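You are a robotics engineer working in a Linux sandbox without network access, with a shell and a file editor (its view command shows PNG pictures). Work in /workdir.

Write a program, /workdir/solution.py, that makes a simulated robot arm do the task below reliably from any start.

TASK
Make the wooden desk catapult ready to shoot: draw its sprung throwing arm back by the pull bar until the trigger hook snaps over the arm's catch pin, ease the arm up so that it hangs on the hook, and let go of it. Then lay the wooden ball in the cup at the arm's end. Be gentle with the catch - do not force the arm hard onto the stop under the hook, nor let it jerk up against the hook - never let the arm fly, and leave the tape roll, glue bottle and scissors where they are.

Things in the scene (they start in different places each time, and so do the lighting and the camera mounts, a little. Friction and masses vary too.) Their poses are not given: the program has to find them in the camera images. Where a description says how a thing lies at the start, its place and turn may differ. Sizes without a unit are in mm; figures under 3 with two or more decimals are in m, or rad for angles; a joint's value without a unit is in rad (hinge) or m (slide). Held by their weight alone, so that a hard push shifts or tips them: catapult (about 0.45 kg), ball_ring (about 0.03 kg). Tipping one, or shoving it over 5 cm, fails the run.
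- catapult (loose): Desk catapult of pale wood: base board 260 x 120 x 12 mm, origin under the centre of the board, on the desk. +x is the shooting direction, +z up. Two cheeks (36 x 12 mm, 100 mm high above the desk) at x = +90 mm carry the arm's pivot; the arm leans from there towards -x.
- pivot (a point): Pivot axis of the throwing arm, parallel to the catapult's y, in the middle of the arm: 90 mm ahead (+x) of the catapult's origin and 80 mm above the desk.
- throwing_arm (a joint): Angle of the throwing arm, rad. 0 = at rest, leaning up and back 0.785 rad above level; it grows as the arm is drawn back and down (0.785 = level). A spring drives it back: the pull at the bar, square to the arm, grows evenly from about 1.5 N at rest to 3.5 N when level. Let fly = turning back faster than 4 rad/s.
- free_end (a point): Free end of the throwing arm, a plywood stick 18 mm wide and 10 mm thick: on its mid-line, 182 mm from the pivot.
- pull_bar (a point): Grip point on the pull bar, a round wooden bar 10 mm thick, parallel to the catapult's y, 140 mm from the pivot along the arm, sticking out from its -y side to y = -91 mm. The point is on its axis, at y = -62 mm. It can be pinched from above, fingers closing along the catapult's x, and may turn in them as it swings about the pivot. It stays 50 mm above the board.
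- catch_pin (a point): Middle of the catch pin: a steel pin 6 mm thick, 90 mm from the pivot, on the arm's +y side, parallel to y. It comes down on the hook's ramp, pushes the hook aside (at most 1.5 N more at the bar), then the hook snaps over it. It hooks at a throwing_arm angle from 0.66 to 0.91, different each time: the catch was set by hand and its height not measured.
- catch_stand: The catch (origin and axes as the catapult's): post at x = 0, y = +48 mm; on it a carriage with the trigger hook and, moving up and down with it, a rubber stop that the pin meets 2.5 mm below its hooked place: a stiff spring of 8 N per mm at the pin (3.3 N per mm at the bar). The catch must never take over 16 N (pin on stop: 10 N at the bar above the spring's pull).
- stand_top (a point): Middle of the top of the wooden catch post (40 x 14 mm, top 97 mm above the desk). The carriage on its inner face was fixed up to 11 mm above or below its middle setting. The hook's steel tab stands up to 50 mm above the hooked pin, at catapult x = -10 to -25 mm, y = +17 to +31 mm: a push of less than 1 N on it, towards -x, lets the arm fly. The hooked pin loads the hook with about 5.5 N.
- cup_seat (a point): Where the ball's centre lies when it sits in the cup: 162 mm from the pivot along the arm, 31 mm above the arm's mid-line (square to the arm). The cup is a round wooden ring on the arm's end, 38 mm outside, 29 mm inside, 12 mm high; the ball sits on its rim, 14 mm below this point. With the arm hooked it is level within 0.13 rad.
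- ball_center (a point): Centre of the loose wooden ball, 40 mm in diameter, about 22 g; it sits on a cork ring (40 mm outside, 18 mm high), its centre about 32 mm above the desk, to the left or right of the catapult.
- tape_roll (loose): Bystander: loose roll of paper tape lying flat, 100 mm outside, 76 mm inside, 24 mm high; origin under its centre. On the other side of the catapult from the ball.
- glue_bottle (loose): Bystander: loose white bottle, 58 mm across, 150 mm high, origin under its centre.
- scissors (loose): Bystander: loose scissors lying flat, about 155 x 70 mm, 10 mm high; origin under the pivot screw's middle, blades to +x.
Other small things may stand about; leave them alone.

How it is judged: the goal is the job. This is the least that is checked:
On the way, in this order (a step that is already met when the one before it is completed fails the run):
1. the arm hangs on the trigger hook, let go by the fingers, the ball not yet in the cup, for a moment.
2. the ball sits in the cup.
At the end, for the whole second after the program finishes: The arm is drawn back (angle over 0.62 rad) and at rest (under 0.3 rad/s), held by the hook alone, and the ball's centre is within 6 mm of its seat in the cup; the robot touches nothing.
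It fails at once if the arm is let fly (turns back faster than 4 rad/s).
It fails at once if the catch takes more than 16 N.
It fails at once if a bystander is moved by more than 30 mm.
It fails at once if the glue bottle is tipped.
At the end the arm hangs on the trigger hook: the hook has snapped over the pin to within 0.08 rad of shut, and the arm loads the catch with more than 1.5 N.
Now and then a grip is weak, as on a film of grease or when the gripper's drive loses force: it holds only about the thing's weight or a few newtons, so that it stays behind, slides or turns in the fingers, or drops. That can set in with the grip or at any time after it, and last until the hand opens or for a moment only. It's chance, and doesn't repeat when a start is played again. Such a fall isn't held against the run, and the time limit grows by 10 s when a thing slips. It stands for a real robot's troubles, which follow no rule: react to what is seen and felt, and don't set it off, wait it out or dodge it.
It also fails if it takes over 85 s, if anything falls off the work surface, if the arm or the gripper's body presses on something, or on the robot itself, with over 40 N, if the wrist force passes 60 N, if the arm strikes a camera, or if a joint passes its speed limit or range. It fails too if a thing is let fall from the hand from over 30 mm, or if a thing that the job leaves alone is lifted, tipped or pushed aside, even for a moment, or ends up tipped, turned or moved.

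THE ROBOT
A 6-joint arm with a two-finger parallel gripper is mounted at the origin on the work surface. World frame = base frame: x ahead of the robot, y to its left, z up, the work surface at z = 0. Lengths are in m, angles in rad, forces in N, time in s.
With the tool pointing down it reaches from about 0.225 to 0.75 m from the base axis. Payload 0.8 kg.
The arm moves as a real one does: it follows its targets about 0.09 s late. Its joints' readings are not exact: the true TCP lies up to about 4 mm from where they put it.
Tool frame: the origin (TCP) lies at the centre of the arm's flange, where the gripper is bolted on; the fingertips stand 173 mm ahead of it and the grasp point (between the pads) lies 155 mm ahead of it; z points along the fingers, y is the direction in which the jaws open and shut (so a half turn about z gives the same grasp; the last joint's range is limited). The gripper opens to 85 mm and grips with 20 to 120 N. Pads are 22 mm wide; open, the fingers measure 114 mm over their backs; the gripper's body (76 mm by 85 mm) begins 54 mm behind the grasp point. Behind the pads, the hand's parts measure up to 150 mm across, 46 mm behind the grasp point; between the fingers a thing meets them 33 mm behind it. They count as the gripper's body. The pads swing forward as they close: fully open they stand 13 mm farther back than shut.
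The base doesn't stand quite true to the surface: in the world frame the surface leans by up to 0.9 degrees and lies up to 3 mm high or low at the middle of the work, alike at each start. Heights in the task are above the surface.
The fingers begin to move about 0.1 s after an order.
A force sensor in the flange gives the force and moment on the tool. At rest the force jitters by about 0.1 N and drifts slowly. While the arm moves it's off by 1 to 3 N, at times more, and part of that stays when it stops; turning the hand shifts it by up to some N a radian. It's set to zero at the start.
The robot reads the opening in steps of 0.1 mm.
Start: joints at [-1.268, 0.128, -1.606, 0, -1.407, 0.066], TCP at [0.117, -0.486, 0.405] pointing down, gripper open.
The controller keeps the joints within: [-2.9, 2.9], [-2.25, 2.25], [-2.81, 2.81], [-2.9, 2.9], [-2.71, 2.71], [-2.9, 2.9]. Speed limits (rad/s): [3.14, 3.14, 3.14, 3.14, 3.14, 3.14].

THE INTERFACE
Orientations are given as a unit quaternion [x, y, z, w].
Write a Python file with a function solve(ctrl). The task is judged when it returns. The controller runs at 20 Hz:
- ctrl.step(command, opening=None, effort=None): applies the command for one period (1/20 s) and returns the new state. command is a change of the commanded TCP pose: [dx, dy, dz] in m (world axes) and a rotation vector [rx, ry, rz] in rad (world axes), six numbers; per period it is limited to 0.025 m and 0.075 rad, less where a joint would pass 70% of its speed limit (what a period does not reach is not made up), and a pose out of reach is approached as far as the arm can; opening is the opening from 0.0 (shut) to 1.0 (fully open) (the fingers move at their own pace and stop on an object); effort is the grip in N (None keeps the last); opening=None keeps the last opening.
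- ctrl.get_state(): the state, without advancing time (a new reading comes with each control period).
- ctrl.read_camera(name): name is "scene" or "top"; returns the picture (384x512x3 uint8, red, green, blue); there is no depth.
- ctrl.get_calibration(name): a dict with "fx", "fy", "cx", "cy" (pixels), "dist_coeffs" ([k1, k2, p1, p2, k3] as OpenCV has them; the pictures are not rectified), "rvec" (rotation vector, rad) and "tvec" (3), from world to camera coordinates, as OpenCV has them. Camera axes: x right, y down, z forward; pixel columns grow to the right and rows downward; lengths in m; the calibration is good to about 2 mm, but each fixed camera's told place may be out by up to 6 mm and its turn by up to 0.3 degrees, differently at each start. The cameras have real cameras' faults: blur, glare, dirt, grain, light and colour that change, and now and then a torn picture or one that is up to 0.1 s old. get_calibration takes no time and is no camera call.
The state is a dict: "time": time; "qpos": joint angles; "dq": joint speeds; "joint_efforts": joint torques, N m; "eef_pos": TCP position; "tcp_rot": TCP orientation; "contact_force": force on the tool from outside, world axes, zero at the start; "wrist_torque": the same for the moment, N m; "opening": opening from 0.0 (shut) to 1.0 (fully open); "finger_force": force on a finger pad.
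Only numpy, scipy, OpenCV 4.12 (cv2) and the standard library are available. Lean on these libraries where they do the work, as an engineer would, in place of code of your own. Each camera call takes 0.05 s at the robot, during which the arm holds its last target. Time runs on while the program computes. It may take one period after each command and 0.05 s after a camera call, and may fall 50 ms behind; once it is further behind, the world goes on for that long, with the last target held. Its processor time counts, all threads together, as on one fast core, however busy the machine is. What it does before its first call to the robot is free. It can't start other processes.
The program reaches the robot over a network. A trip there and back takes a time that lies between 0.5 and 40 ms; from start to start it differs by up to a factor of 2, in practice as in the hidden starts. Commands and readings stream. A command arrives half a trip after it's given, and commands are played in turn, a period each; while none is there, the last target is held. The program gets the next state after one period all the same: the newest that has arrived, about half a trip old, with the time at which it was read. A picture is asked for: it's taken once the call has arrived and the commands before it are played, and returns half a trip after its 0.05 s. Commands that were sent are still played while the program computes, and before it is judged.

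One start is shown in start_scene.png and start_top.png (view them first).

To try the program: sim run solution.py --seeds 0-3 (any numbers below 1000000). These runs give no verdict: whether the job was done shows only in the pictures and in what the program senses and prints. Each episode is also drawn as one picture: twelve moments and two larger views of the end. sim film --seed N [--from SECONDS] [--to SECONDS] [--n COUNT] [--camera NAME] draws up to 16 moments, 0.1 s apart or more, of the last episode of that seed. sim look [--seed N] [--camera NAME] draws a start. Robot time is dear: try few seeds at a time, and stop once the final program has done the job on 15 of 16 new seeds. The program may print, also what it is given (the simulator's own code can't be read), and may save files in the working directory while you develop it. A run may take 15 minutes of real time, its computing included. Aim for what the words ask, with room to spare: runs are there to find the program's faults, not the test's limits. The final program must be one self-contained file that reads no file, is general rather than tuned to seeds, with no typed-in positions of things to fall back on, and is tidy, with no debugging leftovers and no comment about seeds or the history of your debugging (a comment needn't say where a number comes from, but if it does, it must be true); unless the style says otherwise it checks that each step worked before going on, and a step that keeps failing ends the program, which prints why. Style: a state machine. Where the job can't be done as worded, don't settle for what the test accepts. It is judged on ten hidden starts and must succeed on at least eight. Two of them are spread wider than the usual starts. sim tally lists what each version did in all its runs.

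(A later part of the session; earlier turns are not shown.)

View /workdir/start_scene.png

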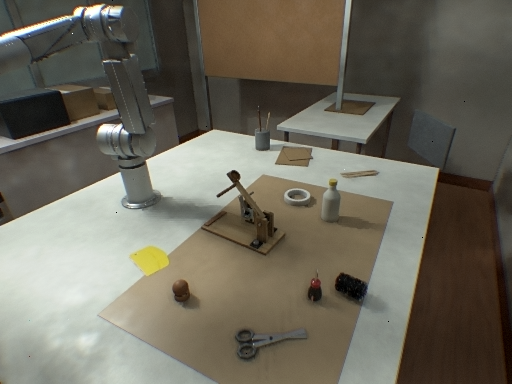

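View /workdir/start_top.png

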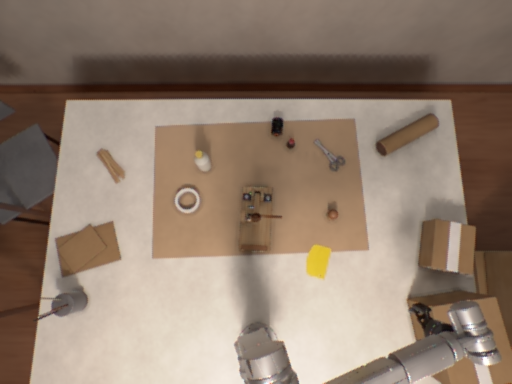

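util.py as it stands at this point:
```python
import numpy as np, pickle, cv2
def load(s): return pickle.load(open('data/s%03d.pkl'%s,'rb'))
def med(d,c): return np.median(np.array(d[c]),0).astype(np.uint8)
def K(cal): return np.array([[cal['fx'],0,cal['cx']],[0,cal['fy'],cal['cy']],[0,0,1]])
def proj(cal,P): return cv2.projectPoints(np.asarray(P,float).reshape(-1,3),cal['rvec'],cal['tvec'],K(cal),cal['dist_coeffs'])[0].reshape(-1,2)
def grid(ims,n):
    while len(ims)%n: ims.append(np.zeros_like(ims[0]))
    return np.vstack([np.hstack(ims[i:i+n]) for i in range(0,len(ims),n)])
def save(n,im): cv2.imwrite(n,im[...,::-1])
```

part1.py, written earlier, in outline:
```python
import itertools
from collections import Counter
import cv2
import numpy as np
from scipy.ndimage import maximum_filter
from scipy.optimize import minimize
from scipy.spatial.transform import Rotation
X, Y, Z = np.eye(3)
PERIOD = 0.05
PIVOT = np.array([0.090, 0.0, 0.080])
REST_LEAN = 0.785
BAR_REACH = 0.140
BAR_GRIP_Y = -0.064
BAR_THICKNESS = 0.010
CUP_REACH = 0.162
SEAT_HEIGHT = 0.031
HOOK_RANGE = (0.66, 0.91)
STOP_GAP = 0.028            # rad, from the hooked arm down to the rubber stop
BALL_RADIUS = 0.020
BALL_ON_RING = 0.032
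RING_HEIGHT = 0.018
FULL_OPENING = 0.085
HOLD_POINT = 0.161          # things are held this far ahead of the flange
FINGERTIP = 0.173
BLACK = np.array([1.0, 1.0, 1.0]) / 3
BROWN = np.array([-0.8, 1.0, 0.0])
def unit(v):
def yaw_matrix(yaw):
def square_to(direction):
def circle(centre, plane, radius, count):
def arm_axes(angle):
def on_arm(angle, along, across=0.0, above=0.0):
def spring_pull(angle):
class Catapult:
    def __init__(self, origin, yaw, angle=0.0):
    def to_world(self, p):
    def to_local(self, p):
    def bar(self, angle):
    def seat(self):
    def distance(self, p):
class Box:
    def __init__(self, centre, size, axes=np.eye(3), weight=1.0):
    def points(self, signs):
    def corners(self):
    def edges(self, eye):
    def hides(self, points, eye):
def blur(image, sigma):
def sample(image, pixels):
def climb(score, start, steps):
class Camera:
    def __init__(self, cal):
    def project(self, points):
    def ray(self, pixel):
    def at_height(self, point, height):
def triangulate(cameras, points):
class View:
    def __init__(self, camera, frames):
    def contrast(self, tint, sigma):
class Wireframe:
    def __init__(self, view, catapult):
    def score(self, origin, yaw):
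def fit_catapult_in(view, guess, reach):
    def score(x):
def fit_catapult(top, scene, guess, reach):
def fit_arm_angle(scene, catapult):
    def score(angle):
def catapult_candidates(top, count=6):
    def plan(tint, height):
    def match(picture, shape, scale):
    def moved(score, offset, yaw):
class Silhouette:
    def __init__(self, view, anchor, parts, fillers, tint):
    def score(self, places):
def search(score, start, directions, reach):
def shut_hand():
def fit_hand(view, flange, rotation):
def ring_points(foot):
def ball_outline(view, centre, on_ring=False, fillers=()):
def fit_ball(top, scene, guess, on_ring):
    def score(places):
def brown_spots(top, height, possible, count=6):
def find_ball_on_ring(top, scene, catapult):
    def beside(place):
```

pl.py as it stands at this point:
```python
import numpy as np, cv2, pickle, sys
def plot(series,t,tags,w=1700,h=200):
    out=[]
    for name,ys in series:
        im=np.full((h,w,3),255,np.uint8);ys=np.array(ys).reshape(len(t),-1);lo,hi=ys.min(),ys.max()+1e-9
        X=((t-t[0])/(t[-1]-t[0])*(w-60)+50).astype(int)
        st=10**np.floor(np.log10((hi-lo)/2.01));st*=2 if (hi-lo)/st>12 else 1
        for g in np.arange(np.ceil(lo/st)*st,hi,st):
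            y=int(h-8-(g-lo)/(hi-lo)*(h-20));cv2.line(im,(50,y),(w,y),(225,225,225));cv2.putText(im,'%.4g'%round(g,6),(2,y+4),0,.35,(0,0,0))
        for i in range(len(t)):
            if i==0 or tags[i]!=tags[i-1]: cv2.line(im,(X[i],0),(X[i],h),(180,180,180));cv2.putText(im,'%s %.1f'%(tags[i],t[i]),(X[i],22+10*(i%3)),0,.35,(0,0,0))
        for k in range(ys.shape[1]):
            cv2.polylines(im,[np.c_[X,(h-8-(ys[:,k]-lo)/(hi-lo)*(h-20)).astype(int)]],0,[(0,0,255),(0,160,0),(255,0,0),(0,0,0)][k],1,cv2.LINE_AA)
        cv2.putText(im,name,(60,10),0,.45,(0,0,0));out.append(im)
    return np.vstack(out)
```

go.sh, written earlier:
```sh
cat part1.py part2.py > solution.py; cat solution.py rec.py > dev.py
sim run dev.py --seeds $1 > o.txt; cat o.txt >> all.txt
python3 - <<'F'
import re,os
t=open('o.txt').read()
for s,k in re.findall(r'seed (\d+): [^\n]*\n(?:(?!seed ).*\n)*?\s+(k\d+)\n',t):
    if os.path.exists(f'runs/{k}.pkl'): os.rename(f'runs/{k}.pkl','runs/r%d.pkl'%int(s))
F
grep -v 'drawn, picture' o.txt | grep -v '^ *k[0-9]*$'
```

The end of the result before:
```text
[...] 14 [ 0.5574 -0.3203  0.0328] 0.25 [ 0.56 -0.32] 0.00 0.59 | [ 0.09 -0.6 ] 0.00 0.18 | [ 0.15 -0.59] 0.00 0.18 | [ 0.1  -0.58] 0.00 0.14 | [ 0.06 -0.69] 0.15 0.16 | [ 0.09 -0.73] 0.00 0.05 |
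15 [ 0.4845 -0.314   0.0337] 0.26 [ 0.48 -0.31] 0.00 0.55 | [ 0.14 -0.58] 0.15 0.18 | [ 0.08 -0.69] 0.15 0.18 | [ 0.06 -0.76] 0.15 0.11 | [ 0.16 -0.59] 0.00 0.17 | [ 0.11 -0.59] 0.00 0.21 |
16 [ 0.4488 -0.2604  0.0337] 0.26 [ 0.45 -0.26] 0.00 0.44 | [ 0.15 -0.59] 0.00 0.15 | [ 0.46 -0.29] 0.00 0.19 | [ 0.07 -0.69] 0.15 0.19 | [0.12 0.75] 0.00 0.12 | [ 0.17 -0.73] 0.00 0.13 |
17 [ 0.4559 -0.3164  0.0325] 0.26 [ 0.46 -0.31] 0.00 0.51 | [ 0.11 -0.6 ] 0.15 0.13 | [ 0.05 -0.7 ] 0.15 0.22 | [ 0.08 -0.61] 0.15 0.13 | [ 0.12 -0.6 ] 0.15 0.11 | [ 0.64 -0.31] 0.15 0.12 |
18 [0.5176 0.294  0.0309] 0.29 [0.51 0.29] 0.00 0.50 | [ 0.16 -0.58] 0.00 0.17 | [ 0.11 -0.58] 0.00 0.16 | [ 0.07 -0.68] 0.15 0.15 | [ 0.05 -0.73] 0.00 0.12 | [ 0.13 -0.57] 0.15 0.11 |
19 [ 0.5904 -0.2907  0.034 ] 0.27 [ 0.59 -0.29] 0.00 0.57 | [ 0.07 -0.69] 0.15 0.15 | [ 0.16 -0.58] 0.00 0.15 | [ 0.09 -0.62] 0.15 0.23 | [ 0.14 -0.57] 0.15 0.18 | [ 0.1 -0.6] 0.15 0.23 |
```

```bash
cd /workdir; time bash go.sh 0-3
```

```text
seed 0: ran (42.61 s, 1.38 s of it while the program computed)
  peaks (forces smoothed over 0.04 s; joint_speed as a share of its limit): {'wrist_N': 9.99, 'joint_speed': 0.44}
  printed:
      0.0 s  survey
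      0.0 s  align_cameras
      3.5 s  hand [(array([0.003 , 0.0016, 0.0001]), np.float64(0.5616403775175773)), (array([-0.0042, -0.0003,  0.0055]), np.float64(0.680943530685291))]
      3.5 s  locate
      3.5 s  catapult [ 0.6059 -0.0415  0.0009] -0.482 0.40 ball [0.5757 0.3488 0.0331]
      3.5 s  grip_bar
      9.0 s  draw
     17.7 s  stop at 0.792 4.6
     17.7 s  ease_up
     20.0 s  hooked at 0.727
     20.0 s  release_bar
     22.4 s  check_hook
     24.6 s  angle 0.720 moved [-0.0005  0.0005  0.0014] -0.014 0.42 empty (np.float64(0.3085322785964575), np.float64(0.01947029635281512))
     24.6 s  pick_ball
     29.2 s  gap 0.0376 39.8
     29.2 s  carry_ball
     35.1 s  seat_ball
     36.8 s  touch [ 0.0003 -0.0001  0.0053] [-0.0892  0.056   1.3587]
     37.1 s  touch [ 0.0003 -0.0001  0.0049] [0.747  0.4723 2.3732]
     40.1 s  check_result
     40.5 s  (np.float64(0.2386048548697758), np.float64(0.005903131554168595)) 0.710
     40.5 s  done: the arm hangs on the hook and the ball is in the cup
seed 1: ran (44.42 s, 1.24 s of it while the program computed)
  peaks (forces smoothed over 0.04 s; joint_speed as a share of its limit): {'wrist_N': 9.12, 'joint_speed': 0.31}
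  printed:
      0.0 s  survey
      0.0 s  align_cameras
      3.2 s  hand [(array([-0.0052,  0.0116, -0.003 ]), np.float64(0.30540573618383376)), (array([-0.0005, -0.0022, -0.0027]), np.float64(0.7123100199811266))]
      3.2 s  locate
      3.2 s  catapult [0.5749 0.0079 0.0028] 0.312 0.47 ball [0.4898 0.2291 0.0342]
      3.2 s  grip_bar
      8.6 s  draw
     19.2 s  stop at 0.862 4.3
     19.2 s  ease_up
     21.3 s  hooked at 0.802
     21.3 s  release_bar
     23.8 s  check_hook
     26.0 s  angle 0.815 moved [-0.0015  0.0005 -0.0006] 0.010 0.45 empty (np.float64(0.2934229711493759), np.float64(0.024671630215271554))
     26.0 s  pick_ball
     30.6 s  gap 0.0376 39.8
     30.6 s  carry_ball
     35.9 s  seat_ball
     38.4 s  touch [ 0.     -0.0001  0.0018] [ 0.0195 -0.1779  1.3131]
     38.7 s  touch [ 0.     -0.0001  0.0014] [-0.451   0.3237  2.7185]
     41.8 s  check_result
     42.2 s  (np.float64(0.30495668089991385), np.float64(0.0033412685393018897)) 0.825
     42.2 s  done: the arm hangs on the hook and the ball is in the cup
seed 2: ran (42.27 s, 1.54 s of it while the program computed)
  peaks (forces smoothed over 0.04 s; joint_speed as a share of its limit): {'wrist_N': 8.05, 'joint_speed': 0.43}
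  printed:
      0.0 s  survey
      0.0 s  align_cameras
      3.4 s  hand [(array([0.0051, 0.0012, 0.0005]), np.float64(0.5509233975224593)), (array([-0.0006, -0.0003,  0.0005]), np.float64(0.6009230972109565))]
      3.4 s  locate
      3.4 s  catapult [0.5174 0.0221 0.0029] -0.205 0.47 ball [0.5128 0.2617 0.035 ]
      3.4 s  grip_bar
      8.7 s  draw
     18.6 s  stop at 0.835 3.7
     18.6 s  ease_up
     20.5 s  hooked at 0.780
     20.5 s  release_bar
     22.9 s  check_hook
     25.2 s  angle 0.775 moved [-0.0015  0.0003  0.0005] 0.001 0.44 empty (np.float64(0.22296251490324615), np.float64(0.020965856184166763))
     25.2 s  pick_ball
     30.0 s  gap 0.0376 39.8
     30.0 s  carry_ball
     35.0 s  seat_ball
     36.5 s  touch [0.0002 0.     0.0059] [-0.387   0.4427  1.3061]
     36.8 s  touch [0.0003 0.     0.0055] [0.1496 0.7794 2.1247]
     39.8 s  check_result
     40.2 s  (np.float64(0.2710855860815198), np.float64(0.00015001192595741962)) 0.770
     40.2 s  done: the arm hangs on the hook and the ball is in the cup
seed 3: ran (47.88 s, 1.52 s of it while the program computed)
  peaks (forces smoothed over 0.04 s; joint_speed as a share of its limit): {'wrist_N': 9.34, 'joint_speed': 0.47}
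  printed:
      0.0 s  survey
      0.0 s  align_cameras
      3.5 s  hand [(array([ 0.    , -0.0026,  0.0005]), np.float64(0.5599640553471623)), (array([-0.0005, -0.0018, -0.0017]), np.float64(0.5931756081590099))]
      3.5 s  locate
      3.5 s  catapult [ 0.5248 -0.0815  0.003 ] 0.003 0.45 ball [ 0.5379 -0.3569  0.0365]
      3.5 s  grip_bar
      8.8 s  draw
     22.3 s  stop at 0.964 4.6
     22.3 s  ease_up
     24.4 s  hooked at 0.904
     24.4 s  release_bar
     26.9 s  check_hook
     29.2 s  angle 0.895 moved [-0.001   0.0007  0.0016] -0.006 0.43 empty (np.float64(0.13857597880504957), np.float64(0.00848183367975968))
     29.2 s  pick_ball
     33.8 s  gap 0.0376 39.9
     33.8 s  carry_ball
     39.6 s  seat_ball
     42.0 s  touch [ 0.0001 -0.      0.0024] [-0.261   0.1218  1.3003]
     42.2 s  touch [0.0002 0.     0.0021] [-0.1273  0.2401  2.0511]
     45.4 s  check_result
     45.8 s  (np.float64(0.29990555827546844), np.float64(0.0056466098007474826)) 0.895
     45.8 s  done: the arm hangs on the hook and the ball is in the cup
4 run

real	3m32.354s
user	0m0.193s
sys	0m0.085s
```

```bash
cd /workdir; cat > ana.py <<'E'
import sys
from util import *
from part1 import *
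from pl import plot
def run(s): return pickle.load(open(f'runs/r{s}.pkl','rb'))
def looks(d):
    G={}
    for n,im,k,tag,st in d['pics']: G.setdefault((k,tag),{'st':st,'tag':tag}).setdefault(n,[]).append(im)
    return list(G.values())
def cam(d,n):
    c=Camera(d['cal'][n]);c.centre=d['centres'][n];return c
def crop(v,P,w=25,k=6,pts=None):
    c=np.clip(v.camera.project(P).round().astype(int)-w,0,[512-2*w,384-2*w]);im=v.rgb[c[1]:c[1]+2*w,c[0]:c[0]+2*w]
    im=cv2.resize(np.clip(im*230/np.percentile(im,97),0,255).astype(np.uint8),None,fx=k,fy=k,interpolation=cv2.INTER_CUBIC)
    if pts is not None:
        for p in pts: cv2.circle(im,tuple(((p-c+.5)*k-.5).round().astype(int)),1,(0,255,0),-1)
    return im
def forces(s,t0=0,t1=999,h=150):
    d=run(s);L=[l for l in d['log'] if t0<=l['time']<=t1];g=lambda k:np.array([l[k] for l in L]);c=Catapult(*d['cat'])
    return plot([(f'{s} F cat',g('contact_force')@c.axes),('finger,gap',np.c_[g('finger_force'),g('opening')*85])],g('time'),g('tag'),h=h)
def sheet(S):
    T=[]
    for s in S:
        d=run(s);c=Catapult(*d['cat']);L=looks(d);l=L[1]
        for n in('top','scene'):
            v=View(cam(d,n),l[n]);R=Rotation.from_quat(l['st']['tcp_rot']);fl=l['st']['eef_pos']
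            pa,fi=([fl+R.apply(p) for p in g] for g in shut_hand());T.append(crop(v,fl+R.apply(Z*.13),pts=Silhouette(v,fl,pa,fi,BLACK).pixels))
        for l in L[-3:]:
            v=View(cam(d,'scene'),l['scene']);T.append(crop(v,c.seat(),w=20,k=7.5,pts=ball_outline(v,c.seat()).pixels[::3]))
    return grid(T,5)
E
python3 - <<'E'
from ana import *
save('a.png',sheet(range(4)));cv2.imwrite('b.png',np.vstack([forces(s,6) for s in range(4)]))
E
```

View /workdir/a.png

View /workdir/b.png

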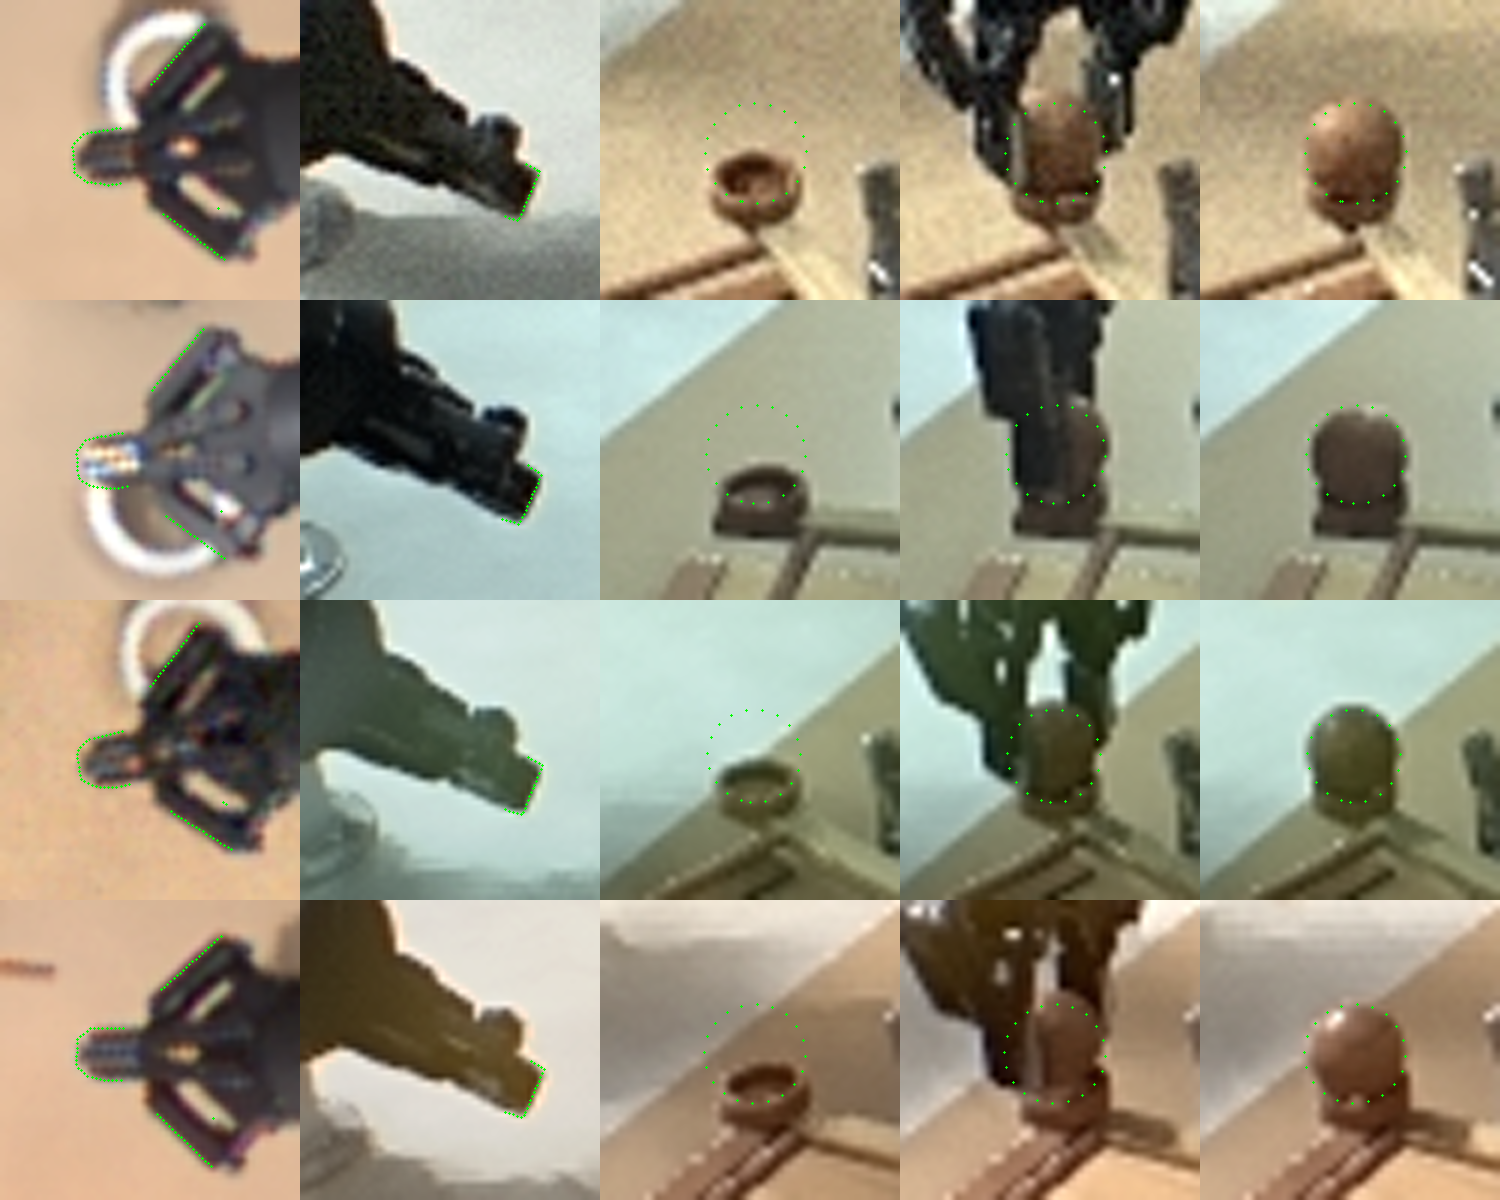

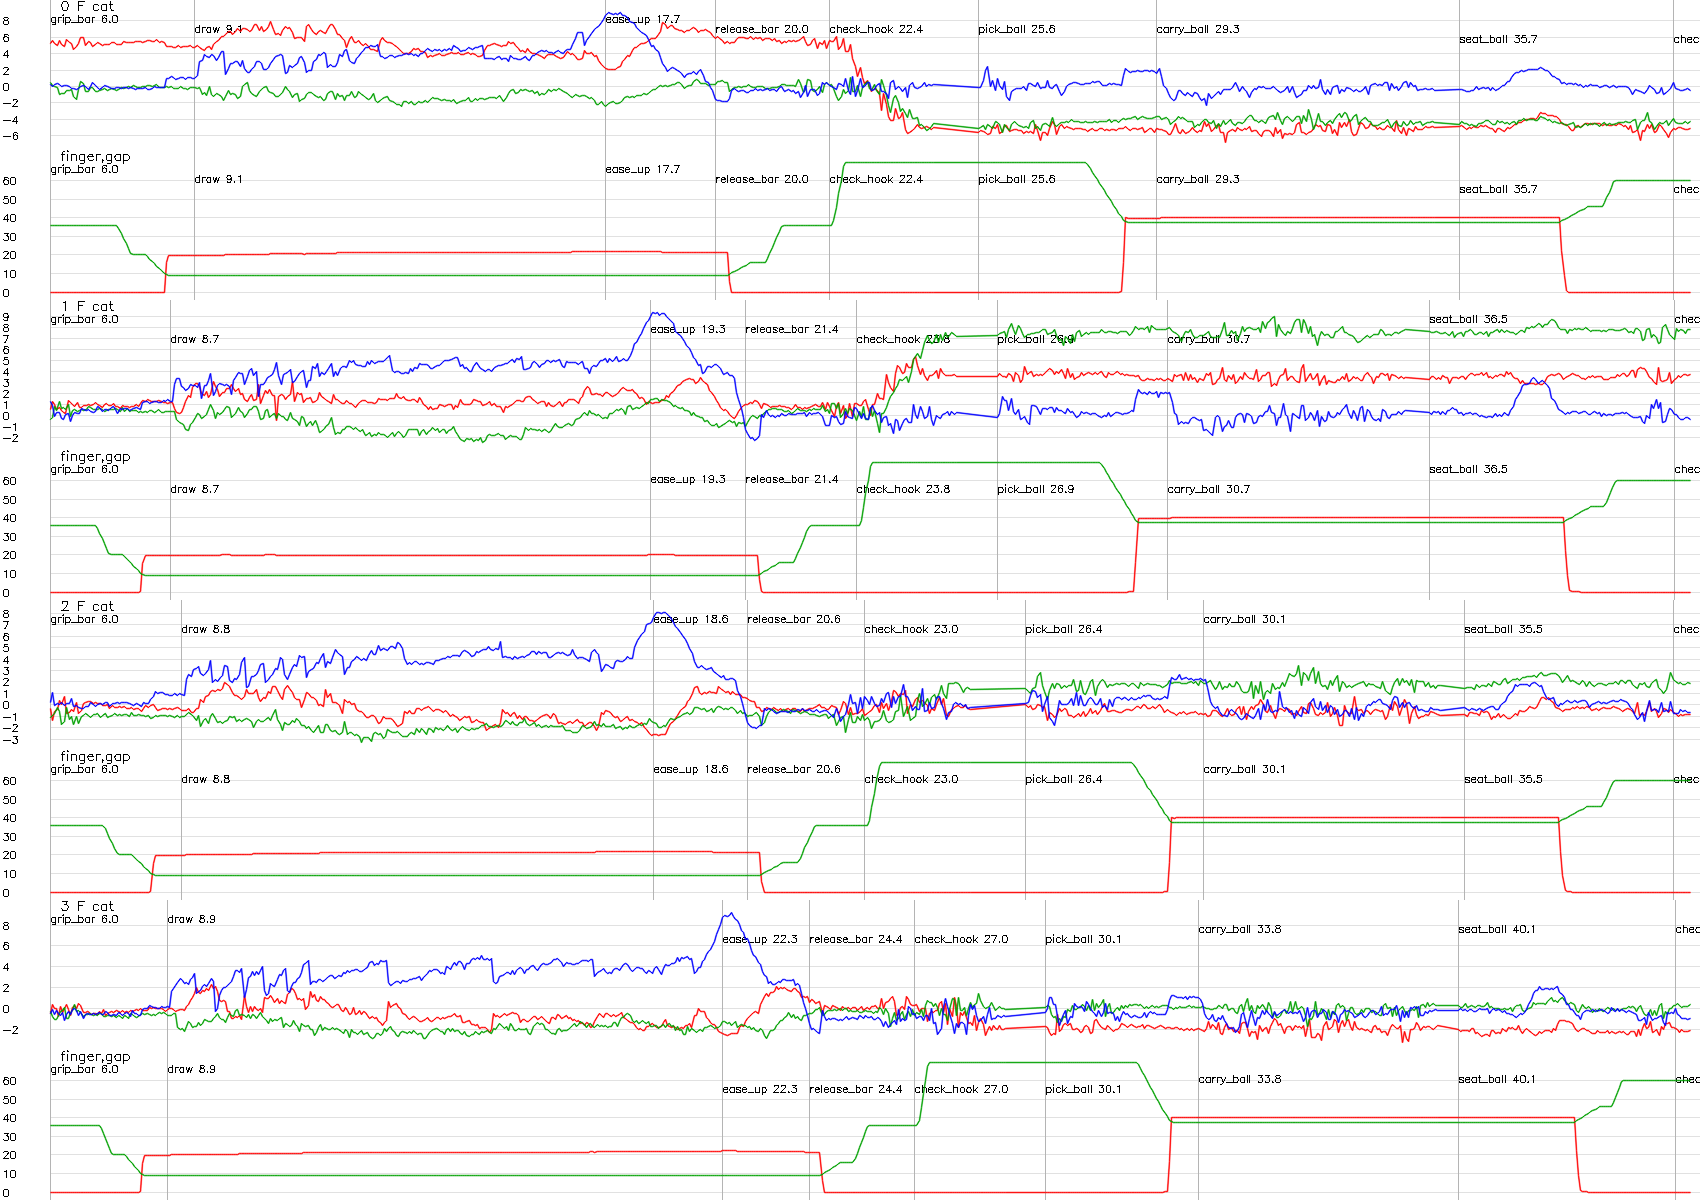

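```bash
cd /workdir; cat part1.py part2.py > exp.py; cat >> exp.py <<'E'
import pickle
def solve(ctrl):
    r=Robot(ctrl);out=[]
    p=np.array([.46,-.19,.26])
    for q,z in ((p,unit(Y-Z)),(p,unit(1.7*Y-Z)),(p,-Z),(p,unit(-Y-Z)),(np.array([.5,0,.26]),-Z)):
        r.move(q,hand_rotation(z,-X if q is p else -Y),gap=0.);r.settle()
        f={n:[ctrl.read_camera(n) for i in range(3)] for n in r.cameras};out.append((f,r.state))
    pickle.dump((out,{c:ctrl.get_calibration(c) for c in r.cameras}),open('data/h%d.pkl'%int(abs(ctrl.get_calibration('top')['tvec'][1])*1e6),'wb'))
E
sim run exp.py --seeds 0,1,2,9 | grep seed; cat > p7.py <<'E'
from ana import *
import glob
np.set_printoptions(precision=1,suppress=True,linewidth=200)
T=[]
for f in sorted(glob.glob('data/h*.pkl')):
    out,cal=pickle.load(open(f,'rb'));print(f)
    for n,I in(('top',(0,1,3)),('scene',(0,1,2,4))):
        for i in I:
            fr,st=out[i];v=View(Camera(cal[n]),fr[n]);R=Rotation.from_quat(st['tcp_rot']);o,s=fit_hand(v,st['eef_pos'],R);print('  ',n,i,o*1e3,round(s,2))
            fl=st['eef_pos']+o;pa,fi=([fl+R.apply(p) for p in g] for g in shut_hand());T.append(crop(v,fl+R.apply(Z*.12),w=27,k=5,pts=Silhouette(v,fl,pa,fi,BLACK).pixels))
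save('a.png',grid(T,7))
E
python3 p7.py
```

View /workdir/a.png

```text
seed 0: ran (12.07 s)
seed 1: ran (12.04 s)
seed 2: ran (11.98 s)
seed 9: ran (12.16 s)
seed 0 drawn, picture: /workdir/pics/film_30_0.png
seed 1 drawn, picture: /workdir/pics/film_30_1.png
seed 2 drawn, picture: /workdir/pics/film_30_2.png
seed 9 drawn, picture: /workdir/pics/film_30_9.png
data/h594093.pkl
   top 0 [-5.1 11.3 -3. ] 0.3
   top 1 [-5.2 13.4 -3.4] 0.27
   top 3 [-7.2  9.7 -3. ] 0.55
   scene 0 [-0.5 -2.2 -2.6] 0.72
   scene 1 [ 0.  -1.8 -2.7] 0.68
   scene 2 [ 0.7 -2.5 -4.9] 0.61
   scene 4 [-0.7 -2.1 -3.5] 0.61
data/h598002.pkl
   top 0 [2.9 1.6 0.1] 0.56
   top 1 [3.2 1.7 0.1] 0.55
   top 3 [2.5 1.6 0. ] 0.56
   scene 0 [-4.3 -0.4  5.4] 0.69
   scene 1 [-4.  -0.2  5.4] 0.67
   scene 2 [-3.3 -0.8  3.5] 0.59
   scene 4 [-3.8  0.1  4.9] 0.62
data/h600147.pkl
   top 0 [5.2 1.2 0.5] 0.56
   top 1 [5.6 1.5 0.5] 0.52
   top 3 [4.2 2.  0.2] 0.58
   scene 0 [-0.6 -0.4  0.5] 0.6
   scene 1 [-0.5 -0.3  0.3] 0.57
   scene 2 [ 0.2 -1.  -1.6] 0.51
   scene 4 [-1.4 -1.3 -0.6] 0.58
data/h606212.pkl
   top 0 [5.1 3.3 0.1] 0.53
   top 1 [5.6 3.8 0. ] 0.5
   top 3 [ 4.3  4.  -0.2] 0.54
   scene 0 [-3.3 -1.5  2.9] 0.69
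   scene 1 [-3.  -1.1  3. ] 0.67
   scene 2 [-2.3 -1.7  1.2] 0.62
   scene 4 [-4.2 -1.8  2.4] 0.63
```

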